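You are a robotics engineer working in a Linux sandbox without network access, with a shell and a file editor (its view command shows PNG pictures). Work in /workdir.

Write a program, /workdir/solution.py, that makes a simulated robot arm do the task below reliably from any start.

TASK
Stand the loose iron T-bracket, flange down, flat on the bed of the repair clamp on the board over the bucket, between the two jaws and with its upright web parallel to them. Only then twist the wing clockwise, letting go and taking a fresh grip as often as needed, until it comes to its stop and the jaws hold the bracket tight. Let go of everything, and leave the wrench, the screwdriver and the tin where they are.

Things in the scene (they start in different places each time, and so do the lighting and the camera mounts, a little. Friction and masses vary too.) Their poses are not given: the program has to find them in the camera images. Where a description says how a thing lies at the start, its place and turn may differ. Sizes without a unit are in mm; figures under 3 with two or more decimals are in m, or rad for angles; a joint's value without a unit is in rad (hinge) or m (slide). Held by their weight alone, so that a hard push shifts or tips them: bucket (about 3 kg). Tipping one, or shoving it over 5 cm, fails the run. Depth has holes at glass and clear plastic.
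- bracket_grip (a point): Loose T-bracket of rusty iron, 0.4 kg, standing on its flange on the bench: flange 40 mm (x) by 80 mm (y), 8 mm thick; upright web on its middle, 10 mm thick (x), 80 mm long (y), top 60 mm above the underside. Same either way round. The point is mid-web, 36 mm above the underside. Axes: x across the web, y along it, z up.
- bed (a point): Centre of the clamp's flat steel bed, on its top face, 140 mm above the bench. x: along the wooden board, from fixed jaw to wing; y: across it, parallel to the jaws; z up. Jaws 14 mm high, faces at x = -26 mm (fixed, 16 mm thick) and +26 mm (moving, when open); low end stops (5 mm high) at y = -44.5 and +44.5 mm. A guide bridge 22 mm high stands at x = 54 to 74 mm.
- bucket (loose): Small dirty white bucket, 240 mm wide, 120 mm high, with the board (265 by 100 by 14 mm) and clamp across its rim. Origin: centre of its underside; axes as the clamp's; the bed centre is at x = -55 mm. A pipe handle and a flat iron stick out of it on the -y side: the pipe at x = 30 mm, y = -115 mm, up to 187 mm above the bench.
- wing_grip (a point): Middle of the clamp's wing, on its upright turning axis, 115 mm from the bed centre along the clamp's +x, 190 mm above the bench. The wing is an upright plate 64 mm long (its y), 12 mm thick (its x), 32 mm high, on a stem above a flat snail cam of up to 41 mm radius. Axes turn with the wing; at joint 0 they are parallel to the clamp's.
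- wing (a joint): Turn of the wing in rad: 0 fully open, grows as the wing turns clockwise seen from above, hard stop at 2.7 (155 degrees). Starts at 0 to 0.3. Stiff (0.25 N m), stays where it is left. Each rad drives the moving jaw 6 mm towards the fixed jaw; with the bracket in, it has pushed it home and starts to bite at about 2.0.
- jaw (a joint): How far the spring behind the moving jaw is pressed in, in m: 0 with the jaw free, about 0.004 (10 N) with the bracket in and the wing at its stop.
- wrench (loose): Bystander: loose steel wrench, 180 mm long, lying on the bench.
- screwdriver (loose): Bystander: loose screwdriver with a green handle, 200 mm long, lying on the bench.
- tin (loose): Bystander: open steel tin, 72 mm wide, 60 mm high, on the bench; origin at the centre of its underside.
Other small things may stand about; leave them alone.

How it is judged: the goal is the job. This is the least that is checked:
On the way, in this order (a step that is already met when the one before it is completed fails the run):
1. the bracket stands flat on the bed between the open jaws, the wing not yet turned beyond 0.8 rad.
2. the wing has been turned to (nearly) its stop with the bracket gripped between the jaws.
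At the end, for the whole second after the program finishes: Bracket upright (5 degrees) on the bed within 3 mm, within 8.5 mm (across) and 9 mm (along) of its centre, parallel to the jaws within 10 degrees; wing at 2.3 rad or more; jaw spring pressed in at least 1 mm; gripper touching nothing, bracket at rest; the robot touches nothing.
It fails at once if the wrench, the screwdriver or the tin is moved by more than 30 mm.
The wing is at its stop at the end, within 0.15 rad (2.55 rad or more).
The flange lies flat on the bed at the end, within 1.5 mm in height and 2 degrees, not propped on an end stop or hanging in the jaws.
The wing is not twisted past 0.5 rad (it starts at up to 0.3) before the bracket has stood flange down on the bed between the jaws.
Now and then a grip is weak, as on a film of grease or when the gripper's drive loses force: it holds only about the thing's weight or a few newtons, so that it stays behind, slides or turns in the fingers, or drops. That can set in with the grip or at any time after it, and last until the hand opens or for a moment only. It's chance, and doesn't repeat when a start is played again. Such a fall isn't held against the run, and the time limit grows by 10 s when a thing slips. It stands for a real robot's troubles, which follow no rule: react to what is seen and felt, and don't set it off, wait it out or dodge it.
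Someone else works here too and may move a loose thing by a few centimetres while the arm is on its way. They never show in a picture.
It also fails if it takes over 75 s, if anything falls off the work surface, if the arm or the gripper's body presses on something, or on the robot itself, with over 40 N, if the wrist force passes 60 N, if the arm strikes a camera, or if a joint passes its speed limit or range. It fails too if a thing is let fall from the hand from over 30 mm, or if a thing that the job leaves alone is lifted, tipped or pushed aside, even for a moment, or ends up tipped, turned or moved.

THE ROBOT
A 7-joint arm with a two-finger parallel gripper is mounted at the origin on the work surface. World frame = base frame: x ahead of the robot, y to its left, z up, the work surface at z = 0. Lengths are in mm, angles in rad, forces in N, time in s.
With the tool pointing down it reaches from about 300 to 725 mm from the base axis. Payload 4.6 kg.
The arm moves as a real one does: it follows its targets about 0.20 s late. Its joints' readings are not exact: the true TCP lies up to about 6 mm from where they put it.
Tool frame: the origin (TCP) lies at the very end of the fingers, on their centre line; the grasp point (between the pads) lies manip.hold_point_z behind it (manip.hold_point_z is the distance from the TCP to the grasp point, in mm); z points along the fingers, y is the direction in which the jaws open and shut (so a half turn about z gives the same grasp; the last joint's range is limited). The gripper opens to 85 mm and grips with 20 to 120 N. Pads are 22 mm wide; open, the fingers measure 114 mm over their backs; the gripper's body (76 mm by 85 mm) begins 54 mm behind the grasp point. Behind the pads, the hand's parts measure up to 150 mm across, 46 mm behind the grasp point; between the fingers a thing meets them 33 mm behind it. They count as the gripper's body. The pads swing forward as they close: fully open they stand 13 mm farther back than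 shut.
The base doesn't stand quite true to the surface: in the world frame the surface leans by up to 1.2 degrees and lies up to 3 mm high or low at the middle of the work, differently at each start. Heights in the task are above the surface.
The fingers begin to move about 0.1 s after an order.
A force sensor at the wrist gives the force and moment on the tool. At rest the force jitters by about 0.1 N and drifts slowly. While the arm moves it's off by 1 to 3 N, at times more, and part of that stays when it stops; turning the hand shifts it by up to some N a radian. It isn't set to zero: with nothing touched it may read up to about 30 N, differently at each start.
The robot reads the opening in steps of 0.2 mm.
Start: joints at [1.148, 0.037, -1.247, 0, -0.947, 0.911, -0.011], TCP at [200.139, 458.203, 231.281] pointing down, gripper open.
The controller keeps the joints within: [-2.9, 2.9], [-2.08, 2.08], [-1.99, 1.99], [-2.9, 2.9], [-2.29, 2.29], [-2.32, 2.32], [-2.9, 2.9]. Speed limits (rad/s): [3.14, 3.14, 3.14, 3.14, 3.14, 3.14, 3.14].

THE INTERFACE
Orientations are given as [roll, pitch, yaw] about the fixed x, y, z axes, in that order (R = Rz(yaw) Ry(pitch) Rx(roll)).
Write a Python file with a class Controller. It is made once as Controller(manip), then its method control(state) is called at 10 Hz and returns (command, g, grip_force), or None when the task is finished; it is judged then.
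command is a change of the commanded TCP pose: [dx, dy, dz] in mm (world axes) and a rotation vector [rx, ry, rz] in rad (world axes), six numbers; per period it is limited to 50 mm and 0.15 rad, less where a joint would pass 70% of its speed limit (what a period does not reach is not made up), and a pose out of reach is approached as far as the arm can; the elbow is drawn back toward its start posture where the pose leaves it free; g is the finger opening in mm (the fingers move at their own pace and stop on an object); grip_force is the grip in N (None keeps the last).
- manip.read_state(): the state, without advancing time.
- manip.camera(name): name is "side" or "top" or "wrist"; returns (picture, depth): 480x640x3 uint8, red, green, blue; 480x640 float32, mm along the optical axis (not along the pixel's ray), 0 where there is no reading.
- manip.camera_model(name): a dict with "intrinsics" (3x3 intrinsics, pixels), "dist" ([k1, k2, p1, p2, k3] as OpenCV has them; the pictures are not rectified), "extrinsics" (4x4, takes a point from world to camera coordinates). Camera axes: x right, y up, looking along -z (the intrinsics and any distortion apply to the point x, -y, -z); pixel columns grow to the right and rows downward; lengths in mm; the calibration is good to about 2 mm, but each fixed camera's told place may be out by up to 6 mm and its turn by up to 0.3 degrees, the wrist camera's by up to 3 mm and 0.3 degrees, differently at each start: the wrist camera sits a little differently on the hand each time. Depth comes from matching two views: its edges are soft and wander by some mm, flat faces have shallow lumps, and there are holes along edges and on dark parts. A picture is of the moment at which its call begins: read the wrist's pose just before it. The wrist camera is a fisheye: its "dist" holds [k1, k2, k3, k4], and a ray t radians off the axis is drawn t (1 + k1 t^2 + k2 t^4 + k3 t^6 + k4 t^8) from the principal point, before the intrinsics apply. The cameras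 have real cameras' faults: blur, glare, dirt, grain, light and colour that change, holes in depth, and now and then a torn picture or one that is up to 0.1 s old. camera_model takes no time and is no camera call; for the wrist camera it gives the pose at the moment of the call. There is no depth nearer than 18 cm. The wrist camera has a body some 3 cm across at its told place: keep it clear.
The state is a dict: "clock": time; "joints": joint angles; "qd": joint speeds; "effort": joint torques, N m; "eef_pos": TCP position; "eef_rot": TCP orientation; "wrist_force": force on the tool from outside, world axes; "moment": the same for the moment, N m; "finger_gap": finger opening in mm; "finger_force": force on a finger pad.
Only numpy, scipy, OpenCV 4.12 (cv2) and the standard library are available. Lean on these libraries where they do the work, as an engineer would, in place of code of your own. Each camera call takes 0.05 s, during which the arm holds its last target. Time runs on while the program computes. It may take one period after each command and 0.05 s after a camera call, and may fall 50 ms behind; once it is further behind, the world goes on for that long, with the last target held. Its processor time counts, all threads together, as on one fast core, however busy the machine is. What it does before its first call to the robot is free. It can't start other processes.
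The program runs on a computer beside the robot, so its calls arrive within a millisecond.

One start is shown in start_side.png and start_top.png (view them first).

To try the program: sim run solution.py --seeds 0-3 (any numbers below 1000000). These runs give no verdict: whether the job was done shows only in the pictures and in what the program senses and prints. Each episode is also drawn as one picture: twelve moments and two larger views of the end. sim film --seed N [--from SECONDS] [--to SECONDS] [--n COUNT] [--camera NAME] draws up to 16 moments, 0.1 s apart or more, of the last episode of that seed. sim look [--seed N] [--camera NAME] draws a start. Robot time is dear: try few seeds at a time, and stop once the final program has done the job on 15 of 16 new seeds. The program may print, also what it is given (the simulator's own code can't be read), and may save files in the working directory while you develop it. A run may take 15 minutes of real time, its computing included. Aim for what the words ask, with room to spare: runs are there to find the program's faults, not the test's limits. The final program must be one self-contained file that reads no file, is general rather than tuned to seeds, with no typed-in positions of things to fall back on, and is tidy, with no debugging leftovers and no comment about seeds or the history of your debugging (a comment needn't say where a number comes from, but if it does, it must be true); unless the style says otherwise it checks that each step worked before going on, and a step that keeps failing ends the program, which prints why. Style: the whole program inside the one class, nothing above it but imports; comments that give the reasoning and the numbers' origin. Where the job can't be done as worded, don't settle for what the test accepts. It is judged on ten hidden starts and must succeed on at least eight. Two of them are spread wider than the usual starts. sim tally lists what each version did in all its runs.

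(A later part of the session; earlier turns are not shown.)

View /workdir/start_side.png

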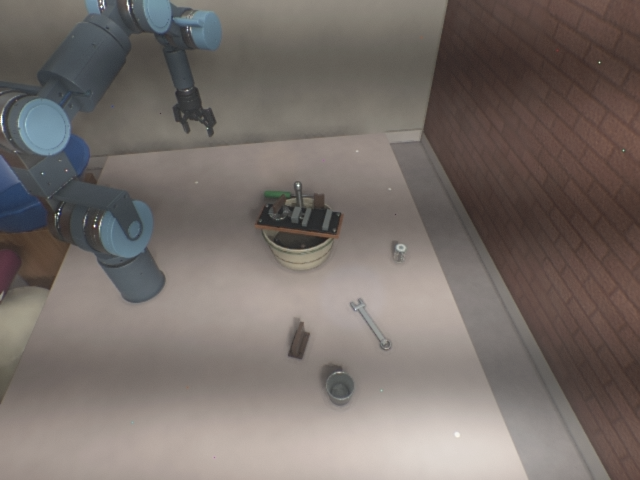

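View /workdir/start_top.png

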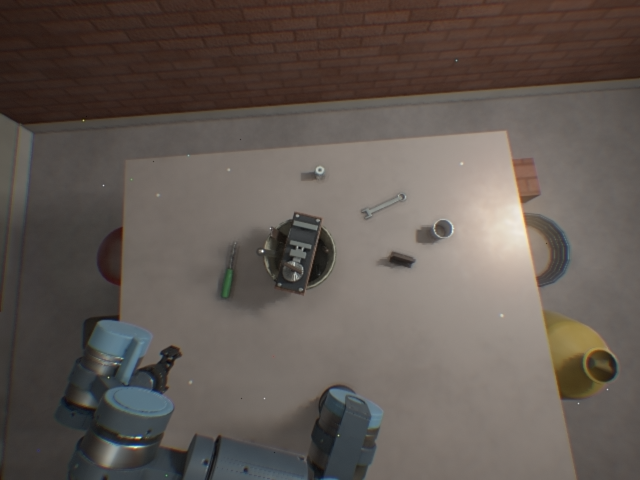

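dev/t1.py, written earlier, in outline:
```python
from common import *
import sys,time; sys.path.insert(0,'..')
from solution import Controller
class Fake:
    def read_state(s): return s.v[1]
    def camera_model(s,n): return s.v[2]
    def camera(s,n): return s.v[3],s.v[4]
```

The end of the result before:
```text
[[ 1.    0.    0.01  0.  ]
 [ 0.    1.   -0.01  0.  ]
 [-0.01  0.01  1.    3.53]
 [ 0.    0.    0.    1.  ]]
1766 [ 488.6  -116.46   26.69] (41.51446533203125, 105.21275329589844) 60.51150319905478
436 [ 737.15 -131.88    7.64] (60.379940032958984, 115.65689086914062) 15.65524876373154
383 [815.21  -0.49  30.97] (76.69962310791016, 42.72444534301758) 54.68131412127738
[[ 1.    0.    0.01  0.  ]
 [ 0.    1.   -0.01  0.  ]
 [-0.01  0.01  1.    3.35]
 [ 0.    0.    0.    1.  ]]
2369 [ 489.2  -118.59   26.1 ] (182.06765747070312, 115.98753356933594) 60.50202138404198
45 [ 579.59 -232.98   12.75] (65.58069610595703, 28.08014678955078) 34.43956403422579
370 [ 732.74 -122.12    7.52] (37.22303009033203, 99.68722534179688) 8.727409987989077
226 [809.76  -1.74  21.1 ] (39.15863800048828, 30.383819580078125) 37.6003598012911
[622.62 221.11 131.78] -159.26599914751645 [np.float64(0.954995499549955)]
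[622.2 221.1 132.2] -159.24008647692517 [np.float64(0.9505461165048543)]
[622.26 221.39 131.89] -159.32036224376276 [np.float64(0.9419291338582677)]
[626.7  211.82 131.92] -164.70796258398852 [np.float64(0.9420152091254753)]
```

```bash
cd /workdir; cat > solution.py <<'E'
import cv2
import numpy as np
from scipy.optimize import least_squares
from scipy.spatial.transform import Rotation


class Controller:
    """Stands the T-bracket on the clamp's bed, then twists the wing to its stop.

    The fixed cameras only say roughly where things are. Every pose that the hand acts on comes
    from fitting a model made of boxes to the wrist camera's depth shortly before, so that the
    arm's own position error and anything moved meanwhile drop out. The job is written as nested
    generators which yield one command per period. Units: mm, rad, N, N m, s.
    """

    class Failed(Exception):
        """A step that cannot be completed; the message says why."""

    # Boxes are rows of [x0, x1, y0, y1, z0, z1].
    # Flange and web, as the task gives them; the origin is the middle of the underside.
    BRACKET = np.array([[-20, 20, -40, 40, 0, 8], [-5, 5, -40, 40, 0, 60]], float)
    # The clamp's fixed parts in the bed's frame. Sizes the task does not give were read off
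    # the wrist camera's height maps.
    CLAMP = np.array([[-77.5, 187.5, -50, 50, -20, -6],    # board
                      [-71, 181, -46, 46, -20, 0],         # steel plate
                      [-42, -26, -41, 41, -6, 14],         # fixed jaw
                      [54, 74, -26, 26, -6, 22],           # guide bridge
                      [-18, 18, 44.5, 49, -6, 5],          # end stops
                      [-18, 18, -49, -44.5, -6, 5]], float)
    BED_HEIGHT = 140.0    # above the bench
    BOARD_X = 55.0        # centre of board and bucket, in the bed's frame
    WING_X = 115.0        # the wing's axis, in the bed's frame
    WING_TOP = 66.0       # above the bed
    WING_STOP = 2.7
    JAW_RATE = 6.0        # mm of jaw travel per rad of the wing
    WRIST_RANGE = 2.75    # the last joint's 2.9, less a margin
    # TCP above the bracket's underside: 12 mm over the flange, and the web's top stays 12 mm
    # short of the palm.
    GRIP_HEIGHT = 20.0
    # TCP above the bed for a look: the camera, 141 mm higher still, then has depth on the
    # wing's top with some 35 mm to spare.
    LOOK_HEIGHT = 140.0
    # TCP above the bed in transit: a held bracket passes 26 mm over the wing, the highest thing.
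    CRUISE_HEIGHT = 112.0
    DT = 0.1

    def __init__(self, manip):
        self.manip = manip
        self.rays = {}             # per camera: each pixel's ray, at unit depth
        self.mount = np.eye(4)     # correction of the wrist camera's told place, in the tool frame
        self.bed = None            # the bed's pose in the world
        self.wing = 0.0            # the wing's turn as last seen
        self.opening, self.force = 85.0, 40.0
        self.job = self.run()

    def control(self, state):
        self.state = state
        try:
            return next(self.job), self.opening, self.force
        except StopIteration:
            return None

    def say(self, text):
        print(f"{self.state['clock']:5.1f} s  {text}")

    # ------------------------------------------------------------------ geometry

    @staticmethod
    def frame(position=(0, 0, 0), rotvec=(0, 0, 0)):
        pose = np.eye(4)
        pose[:3, :3] = Rotation.from_rotvec(rotvec).as_matrix()
        pose[:3, 3] = position
        return pose

    @staticmethod
    def apply(pose, points):
        return np.asarray(points, float) @ pose[:3, :3].T + pose[:3, 3]

    @staticmethod
    def local(pose, points):
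        return (np.asarray(points, float) - pose[:3, 3]) @ pose[:3, :3]

    @staticmethod
    def wrap(angle, low, period=np.pi):
        return (angle - low) % period + low

    @staticmethod
    def heading(vector):
        return np.arctan2(vector[1], vector[0])

    @staticmethod
    def lean(direction):
        """Rotation vector of the shortest turn from the z axis to a unit direction."""
        axis = np.cross([0, 0, 1], direction)
        return axis / np.sinc(np.arctan2(np.linalg.norm(axis), direction[2]) / np.pi)

    def long_axis(self, points):
        return self.heading(np.linalg.eigh(np.cov(points[:, :2].T))[1][:, 1])

    @staticmethod
    def distance(boxes, points):
        """Signed distance of each point from the nearest box, negative inside."""
        centre = (boxes[:, ::2] + boxes[:, 1::2]) / 2
        half = (boxes[:, 1::2] - boxes[:, ::2]) / 2
        excess = np.array([np.abs(points[:, i] - centre[:, i, None]) - half[:, i, None] for i in range(3)])
        outside = np.sqrt((np.maximum(excess, 0) ** 2).sum(axis=0))
        return (outside + np.minimum(excess.max(axis=0), 0)).min(axis=0)

    def fit(self, boxes, points, pose, free, coarse=False):
        """Moves a model onto points. free: which of its x, y, z, rx, ry, rz may change."""
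        points = points[::len(points) // (1500 if coarse else 6000) + 1]

        def moved(values):
            change = np.zeros(6)
            change[free] = values
            return pose @ self.frame(change[:3], change[3:] / 50)    # turns count as mm at 50 mm

        # The coarse loss pulls from afar; the fine one ignores what lies beyond the 1 mm of noise.
        result = least_squares(lambda values: self.distance(boxes, self.local(moved(values), points)),
                               np.zeros(len(free)), loss="soft_l1" if coarse else "cauchy",
                               f_scale=3.0 if coarse else 1.0, ftol=1e-4, max_nfev=25)
        return moved(result.x)

    def share(self, boxes, points, pose):
        """The fraction of the points that the model explains."""
        return np.mean(np.abs(self.distance(boxes, self.local(pose, points))) < 2.5)

    # ---------------------------------------------------------------- perception

    def tool_pose(self, state):
        return self.frame(state["eef_pos"], Rotation.from_euler("xyz", state["eef_rot"]).as_rotvec())

    def picture(self, name):
        """A camera's pose in the world, each pixel's ray and the depth picture."""
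        tool = self.tool_pose(self.manip.read_state())
        model = self.manip.camera_model(name)
        depth = self.manip.camera(name)[1]
        if name not in self.rays:
            pixels = np.dstack(np.meshgrid(np.arange(640.0), np.arange(480.0))).reshape(-1, 1, 2)
            undistort = cv2.fisheye.undistortPoints if name == "wrist" else cv2.undistortPoints
            xy = undistort(pixels, np.array(model["intrinsics"], float), np.array(model["dist"], float))
            self.rays[name] = np.dstack([xy.reshape(480, 640, 2) * (1, -1), -np.ones((480, 640))])
        camera = np.linalg.inv(model["extrinsics"])
        if name == "wrist":
            camera = tool @ self.mount @ np.linalg.inv(tool) @ camera
        return camera, self.rays[name], depth

    @staticmethod
    def large_holes(depth):
        """Where depth is missing over an area, as on anything nearer than 18 cm."""
        return cv2.morphologyEx(np.uint8(depth <= 0), cv2.MORPH_OPEN, np.ones((5, 5), np.uint8))

    def scan(self, name="wrist"):
        """The bench's frame (z = 0 on its surface) and the points seen, in that frame."""
        camera, rays, depth = self.picture(name)
        good = depth > 0
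        if name == "wrist":
            # Soft edges leave trails of points in the air: drop the pixels at jumps in depth and
            # along the hand's outline, and the fisheye's coarse rim.
            square = np.ones((3, 3), np.uint8)
            jump = cv2.dilate(depth, square) - cv2.erode(np.where(good, depth, np.float32(1e4)), square)
            good &= (jump < 20) & (cv2.dilate(self.large_holes(depth), square, iterations=2) == 0)
            good &= np.hypot(rays[..., 0], rays[..., 1]) < 1.5
        points = self.apply(camera, rays[good] * depth[good][:, None])
        # Keep what is in front of the arm's base, near its reach, and neither floor nor arm.
        reach = np.hypot(points[:, 0], points[:, 1])
        points = points[(reach > 200) & (reach < 900) & (points[:, 0] > 100) & (np.abs(points[:, 2] - 100) < 150)]
        sample = points[::11]
        if name == "wrist":
            sample = sample[np.linalg.norm(sample[:, :2] - camera[:2, 3], axis=1) < 330]
        design = np.c_[sample[:, :2], np.ones(len(sample))]
        plane = np.zeros(3)
        for band in (30, 10, 4 if name == "wrist" else 8):
            near = np.abs(sample[:, 2] - design @ plane) < band
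            if near.sum() < 300:
                return np.eye(4), np.zeros((0, 3))
            plane = np.linalg.lstsq(design[near], sample[near, 2], rcond=None)[0]
        normal = np.array([-plane[0], -plane[1], 1])
        bench = self.frame((0, 0, plane[2]), self.lean(normal / np.linalg.norm(normal)))
        return bench, self.local(bench, points)

    @staticmethod
    def cells(points, size):
        """Each point's cell on a grid spanning 1 m around the origin, and the grid's shape."""
        count = int(2000 / size)
        index = np.clip(((points[:, :2] + 1000) / size).astype(int), 0, count - 1)
        return (index[:, 0], index[:, 1]), (count, count)

    def blobs(self, points, size):
        """The points, split into the groups that hang together seen from above."""
        index, shape = self.cells(points, size)
        mask = np.zeros(shape, np.uint8)
        mask[index] = 1
        label = cv2.connectedComponents(cv2.dilate(mask, np.ones((2, 2), np.uint8)))[1][index]
        return [points[label == i] for i in np.flatnonzero(np.bincount(label) >= 40)]

    def find_board(self, points):
        """Rough pose of the board's centre, either way round, in the points' frame, or None."""
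        size, window, kernel = 5.0, 60, 34    # cell size; half widths in cells
        index, shape = self.cells(points, size)
        high = (points[:, 2] > 126) & (points[:, 2] < 215)    # above the bucket's rim
        level = np.zeros(shape, np.float32)                    # 1 high, -1 low, 0 not seen
        level[index] = -1
        level[index[0][high], index[1][high]] = 1
        densest = np.unravel_index(cv2.blur(np.float32(level > 0), (31, 31)).argmax(), shape)
        row, col = np.clip(densest, window, shape[0] - window - 1)
        level = level[row - window:row + window + 1, col - window:col + window + 1]
        x, y = np.mgrid[-kernel:kernel + 1, -kernel:kernel + 1] * size
        matches = []
        for yaw in np.radians(np.arange(0, 180, 4)):
            # The pattern: high inside the board's outline, low in a 20 mm border around it.
            out = np.maximum(np.abs(x * np.cos(yaw) + y * np.sin(yaw)) - 132.5,
                             np.abs(y * np.cos(yaw) - x * np.sin(yaw)) - 50)
            pattern = np.float32(np.clip(-out / 3, -1, 1) * (out < 20))
            _, score, _, at = cv2.minMaxLoc(cv2.matchTemplate(level, pattern, cv2.TM_CCORR))
            matches.append((score, yaw, at))
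        score, yaw, at = max(matches)
        if score < 500:    # the board alone covers 1060 cells
            return None
        centre = (np.array([row + at[1], col + at[0]]) - window + kernel + 0.5) * size - 1000
        return self.frame((*centre, self.BED_HEIGHT), (0, 0, yaw))

    def find_clamp(self, bench, points):
        """The bed's pose in the world, or None."""
        board = self.find_board(points)
        if board is None:
            return None
        fits = []
        for turn in (0, np.pi):
            bed = board @ self.frame(rotvec=(0, 0, turn)) @ self.frame((-self.BOARD_X, 0, 0))
            if self.bed is not None and (bench @ bed)[:3, 0] @ self.bed[:3, 0] < 0:
                continue
            for coarse in (True, False):
                # Leave out whatever stands where bracket, moving jaw and cam may be.
                x, y, z = self.local(bed, points).T
                movable = (z > 3) & (((x > -21) & (x < 50)) | ((x > 78) & (x < 162)))
                used = points[(np.abs(x - self.BOARD_X) < 145) & (np.abs(y) < 58) & (np.abs(z - 9) < 19) & ~movable]
                if len(used) < 1000:
                    return None
                bed = self.fit(self.CLAMP, used, bed, [0, 1, 2, 5], coarse)
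            fits.append((self.share(self.CLAMP, used, bed), bed))
        share, bed = max(fits, key=lambda fit: fit[0], default=(0, None))
        self.dbg = [f[0] for f in fits]
        return bench @ bed if share > 0.85 else None

    def find_wing(self, points):
        """The wing's turn from points in the bed's frame, or None."""
        near = np.hypot(points[:, 0] - self.WING_X, points[:, 1]) < 40
        top = points[near & (np.abs(points[:, 2] - self.WING_TOP) < 4)]
        if len(top) < 100:
            return None
        self.dbg2 = (len(top), top.mean(0))
        # The plate looks the same after half a turn, but its range is less than that.
        return self.wrap(np.pi / 2 - self.long_axis(top), (self.WING_STOP - np.pi) / 2)

    def on_bench(self, bench, points):
        """Those of the points that are not part of the bucket or of what it carries."""
        x, y, _ = self.local(np.linalg.inv(bench) @ self.bed, points).T
        bucket_radius = 100 + points[:, 2] / 4    # a little more than its flared wall
        return points[(np.hypot(x - self.BOARD_X, y) > bucket_radius) & (points[:, 2] < 100)]

    def bracket_places(self):
        """Rough poses of things on the bench that could be the bracket, the likeliest first."""
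        places = []
        for name in ("top", "side"):
            bench, points = self.scan(name)
            points = self.on_bench(bench, points)
            for blob in self.blobs(points[points[:, 2] > 12], 5.0):    # 12 mm: over 3 sigma of noise
                height = np.percentile(blob[:, 2], 95)
                width, length = np.sqrt(12 * np.abs(np.linalg.eigvalsh(np.cov(blob[:, :2].T))))
                if 22 < height < 90 and length < 200:
                    # These cameras blur the standing bracket to about 90 by 30 mm, 50 mm high.
                    misfit = abs(height - 50) / 10 + abs(width - 30) / 12 + abs(length - 90) / 20
                    pose = self.frame((*blob[:, :2].mean(axis=0), 0), (0, 0, self.long_axis(blob) - np.pi / 2))
                    places.append((misfit, bench @ pose))
        distinct = []
        for _, pose in sorted(places, key=lambda place: place[0]):
            if all(np.linalg.norm(pose[:3, 3] - other[:3, 3]) > 60 for other in distinct):
                distinct.append(pose)
        return distinct

    def fit_bracket(self, points):
        """The bracket's pose among points whose z = 0 is what it rests on, or None."""
        # The ways it can rest, each as its turn from upright, the middle of its highest part and
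        # the headings to try against that part's long axis: on the flange, on its side (flange
        # edge and web top touching, 90 + 16 degrees), and on end.
        rests = [((0, 0, 0), (0, 0, 60), (0,)),
                 ((0, 1.85, 0), (-20, 0, 3), (0, np.pi)),
                 ((np.pi / 2, 0, 0), (0, 40, 22), (0, np.pi))]
        points = points[points[:, 2] > 4]
        for blob in self.blobs(points[points[:, 2] > 16], 3.0):    # higher than jaws and wrench
            top = blob[blob[:, 2] > np.percentile(blob[:, 2], 97) - 8]
            if len(top) < 40 or top[:, 2].mean() < 30:
                continue
            fits = []
            for turn, crest, headings in rests:
                for heading in headings:
                    pose = (self.frame(top.mean(axis=0), (0, 0, self.long_axis(top) - np.pi / 2 + heading))
                            @ self.frame(rotvec=turn) @ self.frame(-np.array(crest)))
                    if not -12 < self.apply(pose, self.corners())[:, 2].min() < 30:
                        continue
                    for coarse, reach in ((True, 14), (False, 5)):
                        near = points[self.distance(self.BRACKET, self.local(pose, points)) < reach]
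                        if len(near) > 40:
                            pose = self.fit(self.BRACKET, near, pose, [0, 1, 2, 3, 4, 5], coarse)
                    # The model must explain the blob, and the points must span most of the model.
                    seen = self.local(pose, points)
                    seen = seen[np.abs(self.distance(self.BRACKET, seen)) < 2.5]
                    share = self.share(self.BRACKET, blob, pose)
                    self.dbg3 = (round(share, 2), len(seen), np.ptp(seen, axis=0) if len(seen) else 0)
                    if share > 0.75 and len(seen) > 150 and np.all(np.ptp(seen, axis=0) > (16, 68, 42)):
                        fits.append((share * len(seen), pose))
            if fits:
                return max(fits, key=lambda fit: fit[0])[1]
        return None

    def corners(self):
        return np.array([(x, y, z) for box in self.BRACKET for x in box[:2] for y in box[2:4] for z in box[4:]])

    def bracket_on_bench(self, bench, points):
        """The bracket's pose in the world, or None."""
        pose = self.fit_bracket(self.on_bench(bench, points))
        if pose is None:
            return None
        if pose[2, 2] > np.cos(0.06) and abs(pose[2, 3]) < 2:
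            # Standing flat: the bench gives its height and lean better than its own small faces.
            pose = self.frame((*self.apply(pose, (0, 0, 36))[:2], 0), (0, 0, self.heading(pose[:3, 0])))
        return bench @ pose

    def bracket_on_clamp(self, points):
        """The bracket's pose in the bed's frame, from points in that frame, or None."""
        x, y, z = points.T
        points = points[(np.abs(x - self.BOARD_X) < 160) & (np.abs(y) < 80) & (z > 4) & (z < 110)
                        & (np.hypot(x - self.WING_X, y) > 44)]
        jaw = max(26 - self.JAW_RATE * self.wing, 14)    # the 40 mm flange stops it at x = 14
        moving = np.array([[jaw, jaw + 14, -36, 36, 0, 14], [jaw, 90, -13, 13, 0, 14]])
        return self.fit_bracket(points[self.distance(np.vstack([self.CLAMP, moving]), points) > 3])

    def seated(self, bracket):
        """Whether a pose in the bed's frame is flat on the bed between the jaws."""
        if bracket is None:
            return False
        x, y, z = bracket[:3, 3]
        # Propped on an end stop it would be 2.5 mm high and lean 0.06 rad along its length.
        return (abs(x) < 9 and abs(y) < 6.5 and z < 1.5 and abs(bracket[2, 1]) < 0.035
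                and abs(bracket[2, 0]) < 0.1 and abs(bracket[0, 1]) < 0.17)

    def slip_in_hand(self):
        """How far the held bracket has slid down and shifted along its web.

        It is too near for depth, so it shows as a hole: the flange's apparent width gives its
        distance and the flange's end its place. Whatever is beneath must be 50 mm further off.
        """
        to_tool = np.linalg.inv(self.tool_pose(self.manip.read_state()))
        camera, rays, depth = self.picture("wrist")
        camera = to_tool @ camera
        blocked = (self.large_holes(depth) > 0) | ((depth > 0) & (depth < 205))
        ahead = np.hypot(rays[..., 0], rays[..., 1]) < 0.6
        rays, blocked = rays[ahead] @ camera[:3, :3].T, blocked[ahead]
        # Where each ray meets the plane in which the flange's top should be.
        gap = self.GRIP_HEIGHT - 8 - camera[2, 3]
        x, y = (camera[:2, 3] + rays[:, :2] / rays[:, 2:] * gap).T
        width = 60 * blocked[(np.abs(x - 26) < 6) & (np.abs(y) < 30)].mean()
        if width < 25:
            return np.inf, 0.0
        slide = gap * (40 / width - 1)
        end = 20 + 40 * blocked[(np.abs(x - 40) < 20) & (np.abs(y) < 12)].mean()
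        # The camera looks at the end face, so the outline is the flange's lower edge.
        return slide, camera[0, 3] + (end - camera[0, 3]) * (gap + slide + 8) / gap - 40

    # -------------------------------------------------------------------- motion
    # The commanded pose is kept as a position, a yaw about the hand's own axis (not wrapped,
    # so that it tracks the last joint) and the tilt of that axis from the vertical.

    @staticmethod
    def orientation(yaw, tilt):
        return Rotation.from_rotvec(tilt) * Rotation.from_euler("xz", [np.pi, yaw])

    def sync(self):
        """Takes the arm's present pose as the commanded one."""
        tool = self.tool_pose(self.state)
        self.position, self.tilt = tool[:3, 3], self.lean(-tool[:3, 2])
        yaw = self.heading(Rotation.from_rotvec(-self.tilt).apply(tool[:3, 0]))
        joints = self.state["joints"]
        self.yaw = self.wrap(yaw, joints[0] - joints[6] - np.pi, 2 * np.pi)

    def step(self, position, yaw=None, tilt=None):
        yaw = self.yaw if yaw is None else yaw
        tilt = self.tilt if tilt is None else tilt
        turn = self.orientation(yaw, tilt) * self.orientation(self.yaw, self.tilt).inv()
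        command = np.r_[position - self.position, turn.as_rotvec()]
        self.position, self.yaw, self.tilt = position, yaw, tilt
        return command

    def wait(self, seconds):
        for _ in range(round(seconds / self.DT)):
            yield np.zeros(6)

    def glide(self, position, yaw=None, tilt=None, stop=None):
        """A straight move with smooth ends. False if stop() cut it short."""
        start = np.r_[self.position, self.yaw, self.tilt]
        way = np.r_[position, self.yaw if yaw is None else yaw, self.tilt if tilt is None else tilt] - start
        length, turn = np.linalg.norm(way[:3]), np.hypot(way[3], 2 * np.linalg.norm(way[4:]))
        # Peaks of 400 mm/s and 1.45 rad/s stay inside a period's limits; about 0.12 g at most.
        seconds = max(np.pi / 2 * length / 400, np.pi / 2 * turn / 1.45, np.sqrt(length / 250), 0.2)
        count = int(np.ceil(seconds / self.DT))
        for i in range(1, count + 1):
            pose = start + way * (1 - np.cos(np.pi * i / count)) / 2
            yield self.step(pose[:3], pose[3], pose[4:])
            if stop and stop():
                return False
        return True

    def move(self, position, yaw=None, tilt=None, stop=None):
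        """A glide that ends at rest on its goal, making up what the controller left out."""
        for _ in range(3):
            if not (yield from self.glide(position, yaw, tilt, stop)):
                return False
            yaw, tilt = self.yaw, self.tilt
            yield from self.wait(0.2)
            for _ in range(8):
                before = self.state["eef_pos"]
                yield from self.wait(0.1)
                if np.linalg.norm(self.state["eef_pos"] - before) < 0.7 and abs(self.state["qd"][6]) < 0.03:
                    break
            tool = self.tool_pose(self.state)
            turn = Rotation.from_matrix(tool[:3, :3]) * self.orientation(yaw, tilt).inv()
            if np.linalg.norm(tool[:3, 3] - position) < 2 and turn.magnitude() < 0.01:
                return True
            self.sync()
        raise self.Failed(f"the arm cannot reach {np.round(position)}")

    def travel(self, position, yaw, tilt, stop=None):
        """A move that goes over the top of everything unless it is only a small adjustment."""
        cruise = self.apply(self.bed, (self.WING_X, 0, self.CRUISE_HEIGHT))[2]
        if np.linalg.norm(position[:2] - self.position[:2]) > 110 or abs(yaw - self.yaw) > 0.8:
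            if self.position[2] < cruise - 10:
                if not (yield from self.glide(np.r_[self.position[:2], cruise], stop=stop)):
                    return False
            if position[2] < cruise - 10:
                if not (yield from self.glide(np.r_[position[:2], cruise], yaw, tilt, stop)):
                    return False
        return (yield from self.move(position, yaw, tilt, stop))

    def feel(self, goal, speed, threshold):
        """Advances steadily until something pushes back. Returns the way then left, else None."""
        rest = self.state["wrist_force"]
        way = goal - self.position
        direction = way / np.linalg.norm(way)
        count = int(np.ceil(np.linalg.norm(way) / speed / self.DT))
        for i in range(count + 3):    # three more periods, for the arm to catch up
            yield self.step(self.position + way / count * (i < count))
            if (rest - self.state["wrist_force"]) @ direction > threshold:
                here = self.state["eef_pos"]
                # The target runs 0.2 s ahead of the arm: take that lead back.
                yield self.step(self.position - direction * ((self.position - here) @ direction))
                return (goal - here) @ direction
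        return None

    def fingers(self, opening, force=None):
        """Opens or shuts the fingers and waits until they have stopped."""
        self.opening, self.force = opening, force or self.force
        yield from self.wait(0.3)
        for _ in range(15):
            gap = self.state["finger_gap"]
            yield from self.wait(0.1)
            if abs(self.state["finger_gap"] - gap) < 0.3:
                break

    def back_off(self, distance):
        """Withdraws along the hand's own axis."""
        yield from self.glide(self.position + Rotation.from_rotvec(self.tilt).apply((0, 0, distance)))

    def yaws(self, position, direction, tilt):
        """The hand's yaws, within the last joint's range, that lay its x axis along a line."""
        azimuth = self.heading(position)
        yaw = self.wrap(self.heading(Rotation.from_rotvec(-tilt).apply(direction)), azimuth - self.WRIST_RANGE)
        return [option for option in (yaw, yaw + np.pi) if option <= azimuth + self.WRIST_RANGE]

    def nearest(self, yaws):
        return min(yaws, key=lambda yaw: abs(yaw - self.yaw))

    def clamp_yaws(self):
        """The yaws at which the fingers shut the way the clamp's jaws do."""
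        return self.yaws(self.bed[:3, 3], self.bed[:3, 1], self.lean(self.bed[:3, 2]))

    # ------------------------------------------------------------------- looking

    def look_at_clamp(self):
        """Updates the bed's pose from where the hand is. Returns the points in the bed's frame."""
        for _ in range(4):
            bench, points = self.scan()
            bed = self.find_clamp(bench, points)
            if bed is not None:
                self.bed = bed
                return self.local(np.linalg.inv(bench) @ bed, points)
            yield from self.wait(0.1)
        raise self.Failed("the wrist camera does not find the clamp")

    def survey(self):
        """Finds the clamp and calibrates the wrist camera. Returns where the bracket may be."""
        for name in ("top", "side", "top", "side"):
            bench, points = self.scan(name)
            board = self.find_board(points)
            if board is not None:
                break
        else:
            raise self.Failed("the fixed cameras do not find the board")
        board = bench @ board
        # Which way round the clamp lies is not known yet, and does not matter for masking it.
        self.bed = board @ self.frame((-self.BOARD_X, 0, 0))
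        places = self.bracket_places()
        yaws = self.clamp_yaws()
        self.bed = None
        above = self.apply(board, (0, 0, self.LOOK_HEIGHT + 10))
        if len(yaws) < 2:
            yaws = self.heading(above) + np.array([-np.pi / 2, np.pi / 2])
        views = []
        for yaw in (yaws[1], yaws[0], yaws[1]):
            yield from self.move(above, yaw, self.lean(board[:3, 2]))
            points = yield from self.look_at_clamp()
            self.wing = self.find_wing(points) or self.wing
            views.append((self.tool_pose(self.state), self.bed))
            if len(views) > 1 and self.calibrate(views[-2:]):
                return places
        raise self.Failed("views of the clamp from opposite sides keep disagreeing")

    def calibrate(self, views):
        """Finds the wrist camera's true place from two views of the clamp, half a turn apart.

        Only the last joint turns between them, so any disagreement is the camera's. Left
        alone, its 3 mm would use up most of the 4.5 mm the flange has to spare on the bed.
        """
        marks = self.CLAMP[0, [[0, 2, 5], [0, 3, 5], [1, 2, 5], [1, 3, 5]]]    # the board's corners

        def mount(values):
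            return self.frame((values[0], values[1], 0), (values[2] / 100, values[3] / 100, 0))

        def corrected(values, tool, bed):
            return tool @ mount(values) @ np.linalg.inv(tool) @ bed

        def mismatch(values):
            first, second = (self.apply(corrected(values, *view), marks) for view in views)
            return (first - second).ravel()

        result = least_squares(mismatch, np.zeros(4))
        self.say(f"mount {result.x.round(2)} {np.abs(result.fun).max():.2f} {self.dbg}")
        if np.hypot(*result.x[:2]) > 6 or np.abs(result.fun).max() > 3:
            return False    # more than the mount can be out: the bucket was moved in between
        self.mount = mount(result.x)
        self.bed = corrected(result.x, *views[-1])
        return True

    def inspect_clamp(self):
        """Reads the wing's turn. Returns the bracket's pose in the bed's frame, or None."""
        yaw = self.nearest(self.clamp_yaws())
        # The camera sits 76 mm out along the hand's x; this brings it nearly over the board.
        above = self.apply(self.bed, (self.BOARD_X, 0, self.LOOK_HEIGHT)) - self.ahead(yaw, 50)
        yield from self.travel(above, yaw, self.lean(self.bed[:3, 2]))
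        wing = None
        for _ in range(3):    # one poor picture must not undo a good placing
            points = yield from self.look_at_clamp()
            wing = self.find_wing(points)
            if wing is not None:
                self.wing = wing
                bracket = self.bracket_on_clamp(points)
                self.say(f"wing {wing:.3f} {self.dbg2} bed {self.bed[:3,3]} {np.degrees(self.heading(self.bed[:3,0])):.1f} bracket " + ("none" if bracket is None else f"{bracket[:3,3].round(1)} {np.degrees(Rotation.from_matrix(bracket[:3,:3]).as_euler('xyz')).round(1)} {self.dbg3}"))
                if self.seated(bracket):
                    break
        if wing is None:
            raise self.Failed("the wing cannot be seen")
        return bracket

    @staticmethod
    def ahead(yaw, distance):
        return distance * np.array([np.cos(yaw), np.sin(yaw), 0])

    def look_at_bench(self):
        for _ in range(2):
            bracket = self.bracket_on_bench(*self.scan())
            if bracket is not None:
                return bracket
        return None

    def search_bench(self, places):
        """Visits the likeliest places until the wrist camera recognises the bracket."""
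        for place in places[:3]:
            tilt = self.lean(place[:3, 2])
            yaw = self.nearest(self.yaws(place[:3, 3], place[:3, 1], tilt))
            # From cruising height, which is safe whatever the thing turns out to be.
            above = self.apply(place, (0, 0, self.BED_HEIGHT + self.CRUISE_HEIGHT)) - self.ahead(yaw, 30)
            yield from self.travel(above, yaw, tilt)
            bracket = self.look_at_bench()
            if bracket is not None:
                return bracket
        return None

    # ------------------------------------------------------------------- handling

    def holding(self):
        return 7 < self.state["finger_gap"] < 14    # the web is 10 mm thick

    def pick(self, bracket, from_bench):
        """Takes the standing bracket by its web and lifts it a little. True if it came along."""
        self.opening = 55.0
        for _ in range(3):
            tilt = self.lean(bracket[:3, 2])
            yaw = self.nearest(self.yaws(bracket[:3, 3], bracket[:3, 1], tilt))
            # The lowest place from which the camera still has depth on the whole web.
            yield from self.travel(self.apply(bracket, (0, 0, 105)), yaw, tilt)
            if not from_bench:
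                break
            before, bracket = bracket, self.look_at_bench()
            if bracket is None:
                return False
            self.say(f"bracket {self.local(before, bracket[:3,3]).round(2)} {self.dbg3}")
            if np.linalg.norm(bracket[:3, 3] - before[:3, 3]) < 8:
                break
        tilt = self.lean(bracket[:3, 2])
        yaw = self.nearest(self.yaws(bracket[:3, 3], bracket[:3, 1], tilt))
        grip = self.apply(bracket, (0, 0, self.GRIP_HEIGHT))
        yield from self.glide(self.apply(bracket, (0, 0, 68)), yaw, tilt)
        if (yield from self.feel(grip, 45.0, 8.0)) is not None:
            self.say("the fingers met something on the way down to the bracket")
            yield from self.back_off(70)
            return False
        yield from self.fingers(0.0, 35.0)
        if self.holding():
            yield from self.move(grip + (0, 0, 60))
            slide, shift = self.slip_in_hand()
            self.say(f"in hand {slide:.1f} {shift:.1f} {self.state['finger_force']:.1f}")
            if self.holding() and slide < 10 and abs(shift) < 3.5 and self.state["finger_force"] > self.force / 2:
                return True
            self.say("the grip is weak or the bracket has slipped: taking a fresh grip")
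            if self.holding():
                yield from self.feel(grip - (0, 0, 3), 20.0, 6.0)
        yield from self.fingers(55.0)
        yield from self.back_off(70)
        return False

    def place(self):
        """Carries the bracket to the bed and lets go of it there. False if it fell on the way."""
        def dropped():
            return not self.holding()

        above = self.apply(self.bed, (0, 0, self.CRUISE_HEIGHT))
        if not (yield from self.travel(above, self.nearest(self.clamp_yaws()), self.lean(self.bed[:3, 2]), dropped)):
            return False
        before = self.bed
        yield from self.look_at_clamp()
        slide, shift = self.slip_in_hand()
        self.say(f"bed {self.local(before, self.bed[:3,3]).round(2)} {self.dbg} in hand {slide:.1f} {shift:.1f} {self.state['finger_force']:.1f}")
        yaw = self.nearest(self.clamp_yaws())
        # Aim at the middle of the gap, which the wing's first turn has narrowed a little.
        goal = self.apply(self.bed, (-self.JAW_RATE * self.wing / 2, 0, self.GRIP_HEIGHT))
        if abs(shift) > 2.5:
            goal -= self.ahead(yaw, np.clip(shift, -10, 10))
        up = self.bed[:3, 2]
        clearance = 22 + np.clip(slide, 0, 40)    # 8 mm over the jaws, however low it hangs
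        if not (yield from self.move(goal + clearance * up, yaw, self.lean(up), dropped)):
            return False
        # Contact is stiff, about 25 N/mm, so this is slow. Wherever the bracket comes to rest it
        # is let go, and the look that follows tells whether it is seated.
        left = yield from self.feel(goal - 5 * up, 13.0, 5.0)
        self.say(f"contact {left}")
        yield from self.wait(0.2)
        yield from self.fingers(45.0)
        yield from self.back_off(60)
        return True

    def twist(self):
        """Takes a grip on the wing, turns it as far as that grip goes, and lets go."""
        self.opening = 65.0
        for _ in range(2):
            before, up = self.bed, self.bed[:3, 2]
            # The fingertips stay 6 mm above the plate's lower edge, clear of its stem.
            grip = self.apply(self.bed, (self.WING_X, 0, self.WING_TOP - 26))
            plate = Rotation.from_rotvec(-self.wing * up).apply(self.bed[:3, 1])
            # Clockwise means falling yaw: take the nearest grip that has room for the rest.
            limit = self.heading(grip) - self.WRIST_RANGE
            yaws = self.yaws(grip, plate, self.lean(up))
            yaw = self.nearest([y for y in yaws if y - limit > self.WING_STOP + 0.08 - self.wing] or yaws[-1:])
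            yield from self.move(grip + 50 * up, yaw, self.lean(up))
            yield from self.look_at_clamp()
            shift = self.apply(self.bed, (self.WING_X, 0, 0)) - self.apply(before, (self.WING_X, 0, 0))
            self.say(f"wing shift {shift} {self.dbg}")
            if np.linalg.norm(shift) < 2.5:
                self.bed = before    # not moved, and that view was the better one
                break
        else:
            return
        if (yield from self.feel(grip, 45.0, 8.0)) is not None:
            self.say("the fingers met something on the way down to the wing")
        else:
            rest = self.state["wrist_force"]
            yield from self.fingers(0.0, 60.0)
            yield from self.turn_wing(limit, rest)
            yield from self.fingers(45.0)
        yield from self.back_off(50)

    def turn_wing(self, limit, rest):
        """Turns the gripped wing until its stop is felt, the grip fails or the wrist runs out."""
        stop_yaw = self.yaw - (self.WING_STOP - self.wing)
        up = self.bed[:3, 2]
        speed, moments = 0.0, []
        while self.yaw > max(limit, stop_yaw - 0.08):
            left = self.yaw - stop_yaw
            speed = min(speed + 0.2, 0.8, max(0.08, 2.5 * (left - 0.04)))
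            yield self.step(self.position, self.yaw - speed * self.DT)
            # The stop shows as a sudden rise over the wing's own 0.25 N m. The bucket starts to
            # turn on the bench at about 0.5 N m, so the last stretch is crept and the rise is
            # taken against the recent past, which leaves out the sensor's slow drift.
            moments.append(self.state["moment"] @ up)
            if left < 0.15 and len(moments) > 5 and moments[-1] - np.median(moments[-6:-2]) > 0.09:
                self.say("felt the wing's stop")
                break
            # The plate is 12 mm thick; it prises weak fingers apart instead of turning.
            if not 8 < self.state["finger_gap"] < 15.5:
                self.say("the grip on the wing has given way")
                break
            if np.linalg.norm(self.state["wrist_force"] - rest) > 35:
                self.say("the wing binds")
                break
        self.say(f"turned to {self.WING_STOP + stop_yaw - self.yaw:.3f}")
        yield self.step(self.position, self.yaw + 2 * speed * self.DT)    # take back the target's lead

    # ------------------------------------------------------------------- the job

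    def seat_bracket(self, places):
        """Repeats pick and place, from wherever the bracket is, until it is seen seated."""
        bracket, on_clamp = (yield from self.search_bench(places)), False
        for _ in range(5):
            if bracket is None:
                raise self.Failed("the bracket is neither on the bench nor on the clamp")
            if bracket[2, 2] < np.cos(0.5):
                raise self.Failed("the bracket has fallen over")
            if (yield from self.pick(bracket, not on_clamp)):
                if not (yield from self.place()):
                    self.say("the bracket fell from the hand")
                    yield from self.wait(0.5)
            self.opening = 85.0
            bracket = None
            if not self.over_clamp():
                yield from self.move(np.r_[self.position[:2], max(self.position[2], self.bed[2, 3] + 40)])
                bracket, on_clamp = self.look_at_bench(), False
            if bracket is None:
                on_bed = yield from self.inspect_clamp()
                if self.seated(on_bed):
                    return
                on_clamp = on_bed is not None
                bracket = self.bed @ on_bed if on_clamp else (yield from self.search_bench(self.bracket_places()))
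        raise self.Failed("the bracket is still not seated after five tries")

    def over_clamp(self):
        return np.linalg.norm(self.local(self.bed, self.position)[:2] - (self.BOARD_X, 0)) < 140

    def close_clamp(self):
        """Twists the wing, with fresh grips as needed, until it is seen at its stop."""
        for _ in range(4):
            yield from self.twist()
            self.opening = 85.0
            if not self.seated((yield from self.inspect_clamp())):
                raise self.Failed("the bracket left its seat while the jaws closed")
            if self.wing > self.WING_STOP - 0.08:    # the reading is good to about 0.04 rad
                return
        raise self.Failed(f"the wing does not go beyond {self.wing:.2f} rad")

    def run(self):
        self.sync()
        try:
            places = yield from self.survey()
            yield from self.seat_bracket(places)
            self.say("the bracket is seated")
            yield from self.close_clamp()
            self.say(f"done: the wing stands at {self.wing:.2f} rad with the bracket between the jaws")
        except self.Failed as failure:
            self.say(f"giving up: {failure}")
E
cd dev; cat > t3.py <<'E'
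from t1 import *
for f in sorted(glob.glob('../data/v*.pkl')):
    d=pickle.load(open(f,'rb')); V={v[0]:v for v in d['views']}; m=Fake(); c=Controller(m)
    for tag in('c280','c240','bed'):
        m.v=V[tag]; t=time.process_time(); b,p=c.scan(); bed=c.find_clamp(b,p); c.bed=bed
        q=c.local(np.linalg.inv(b)@bed,p); w=c.find_wing(q)
        print(' ',tag,bed[:3,3],np.degrees(c.heading(bed[:3,0])).round(2),c.dbg,w,c.dbg2,c.bracket_on_clamp(q),round(time.process_time()-t,2))
    for tag in('c280','b240','b130','b110'):
        m.v=V[tag]; t=time.process_time(); T=c.bracket_on_bench(*c.scan())
        print(' ',tag,None if T is None else (T[:3,3],np.degrees(c.heading(T[:3,0])).round(2)),getattr(c,'dbg3',0),round(time.process_time()-t,2))
d=pickle.load(open('../data/r237.pkl','rb')); c.bed=d['bed']; c.mount=d['mount']
for i in(-5,-4,-3): m.v=d['views'][i]; print(c.slip_in_hand())
for i in(-2,-1):
    m.v=d['views'][i]; b,p=c.scan(); bed=c.find_clamp(b,p);q=c.local(np.linalg.inv(b)@bed,p); c.wing=c.find_wing(q); T=c.bracket_on_clamp(q); print(c.wing,T[:3,3],Rot.from_matrix(T[:3,:3]).as_euler('xyz',degrees=True),c.dbg3)
E
OMP_NUM_THREADS=1 python3 t3.py
```

```text
  c280 [621.93 217.4  131.64] -159.66 [np.float64(0.8773421735370424), np.float64(0.9559525432974226)] 0.08339741932023781 (396, array([114.44,  -0.96,  65.53])) None 0.19
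  c240 [621.53 217.64 131.73] -159.66 [np.float64(0.9587365734340104)] 0.11815967634634061 (256, array([115.17,  12.9 ,  65.56])) None 0.1
  bed [621.82 217.46 132.16] -159.4 [np.float64(0.9640404980798324)] 0.05671218908920039 (364, array([113.12,  -4.55,  65.11])) None 0.11
  c280 None 0 0.02
  b240 (array([ 470.93, -328.94,   -5.06]), np.float64(46.83)) (np.float64(0.96), 184, array([41.43, 79.19,  9.22])) 0.07
  b130 (array([ 471.15, -329.34,   -4.59]), np.float64(46.85)) (np.float64(0.99), 552, array([42.87, 79.84, 12.02])) 0.09
  b110 (array([ 470.46, -330.5 ,   -4.26]), np.float64(47.93)) (np.float64(0.98), 585, array([39.99, 81.73,  8.87])) 0.09
  c280 [499.1  144.67 135.06] 161.17 [np.float64(0.9575590155700653), np.float64(0.8767638758231421)] 0.0747141211966098 (417, array([113.88,  -2.03,  65.17])) None 0.21
  c240 [499.09 145.22 135.12] 161.07 [np.float64(0.9588573657014722)] 0.12846611439786693 (247, array([114.77,  17.46,  65.4 ])) None 0.12
  bed [498.97 145.12 135.21] 161.08 [np.float64(0.9628840547207894)] 0.06399402510242158 (364, array([112.85,  -2.5 ,  64.99])) None 0.12
  c280 (array([ 449.32, -159.27,   -7.8 ]), np.float64(-38.52)) (np.float64(0.8), 226, array([44.74, 75.89, 12.46])) 0.09
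  b240 (array([ 447.3 , -156.94,   -9.38]), np.float64(-40.35)) (np.float64(0.05), 251, array([19.62, 80.4 , 25.1 ])) 0.1
  b130 (array([ 463.67, -164.29,   -9.24]), np.float64(-38.14)) (np.float64(0.97), 498, array([38.34, 82.26, 11.98])) 0.11
  b110 (array([ 464.18, -164.26,   -9.02]), np.float64(-39.42)) (np.float64(0.98), 551, array([43.8 , 82.27, 11.25])) 0.11
  c280 [606.76  42.76 134.17] -176.28 [np.float64(0.878973461650627), np.float64(0.9596872050694351)] 0.07227492760052967 (425, array([113.72,  -0.74,  65.04])) None 0.21
  c240 [606.78  42.73 134.14] -176.3 [np.float64(0.9588300110187319)] 0.20889275547412756 (220, array([114.56,  16.8 ,  65.16])) None 0.12
  bed [606.61  42.82 134.61] -176.22 [np.float64(0.9647756335735875)] 0.09682510764722552 (358, array([111.99,  -3.01,  64.73])) None 0.11
  c280 None (np.float64(0.62), 122, array([44.13, 44.02, 17.98])) 0.09
  b240 (array([ 418.87, -196.01,   -9.69]), np.float64(-9.58)) (np.float64(0.03), 184, array([44.14, 81.61, 23.46])) 0.09
  b130 (array([ 417.85, -194.1 ,   -9.7 ]), np.float64(-11.06)) (np.float64(0.45), 432, array([44.87, 84.31, 12.27])) 0.1
  b110 (array([ 417.4 , -194.36,   -9.59]), np.float64(-9.76)) (np.float64(0.36), 394, array([44.91, 83.98, 24.86])) 0.09
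  c280 [643.91  85.12 138.75] 157.97 [np.float64(0.9639084507042254), np.float64(0.8764494202319072)] 0.1343373319374741 (443, array([113.53,  -1.25,  65.15])) None 0.17
  c240 [644.15  84.82 138.64] 157.79 [np.float64(0.9635678391959799)] None (443, array([113.53,  -1.25,  65.15])) None 0.11
  bed [644.45  85.34 139.24] 157.75 [np.float64(0.9664085505507689)] 0.12851459879830673 (393, array([112.07,  -3.26,  64.98])) None 0.11
  c280 (array([ 487.28, -121.51,   -0.69]), np.float64(22.32)) (np.float64(0.42), 327, array([44.76, 82.58, 48.48])) 0.07
  b240 (array([ 485.58, -114.39,   -2.  ]), np.float64(19.19)) (np.float64(0.02), 218, array([44.53, 79.64, 22.55])) 0.11
  b130 (array([ 487.48, -115.15,   -2.2 ]), np.float64(23.6)) (np.float64(0.97), 523, array([44.34, 82.27, 11.52])) 0.11
  b110 (array([ 486.34, -115.57,   -2.15]), np.float64(23.32)) (np.float64(0.47), 431, array([44.95, 84.45, 23.47])) 0.1
(np.float64(-50.29422862574616), np.float64(24.940185593253844))
(np.float64(-3.9080293323433226), np.float64(0.6124618351712812))
(np.float64(-46.10164726842495), np.float64(20.26665183411953))
0.09314044223660933 [-0.82 -0.2  -0.05] [-0.03 -0.03  0.81] (np.float64(0.47), 607, array([44.93, 84.7 , 31.82]))
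2.6902247703737667 [-5.21  0.43  0.07] [ 0.06 -1.03 -0.36] (np.float64(0.83), 765, array([44.53, 80.07, 11.79]))
```

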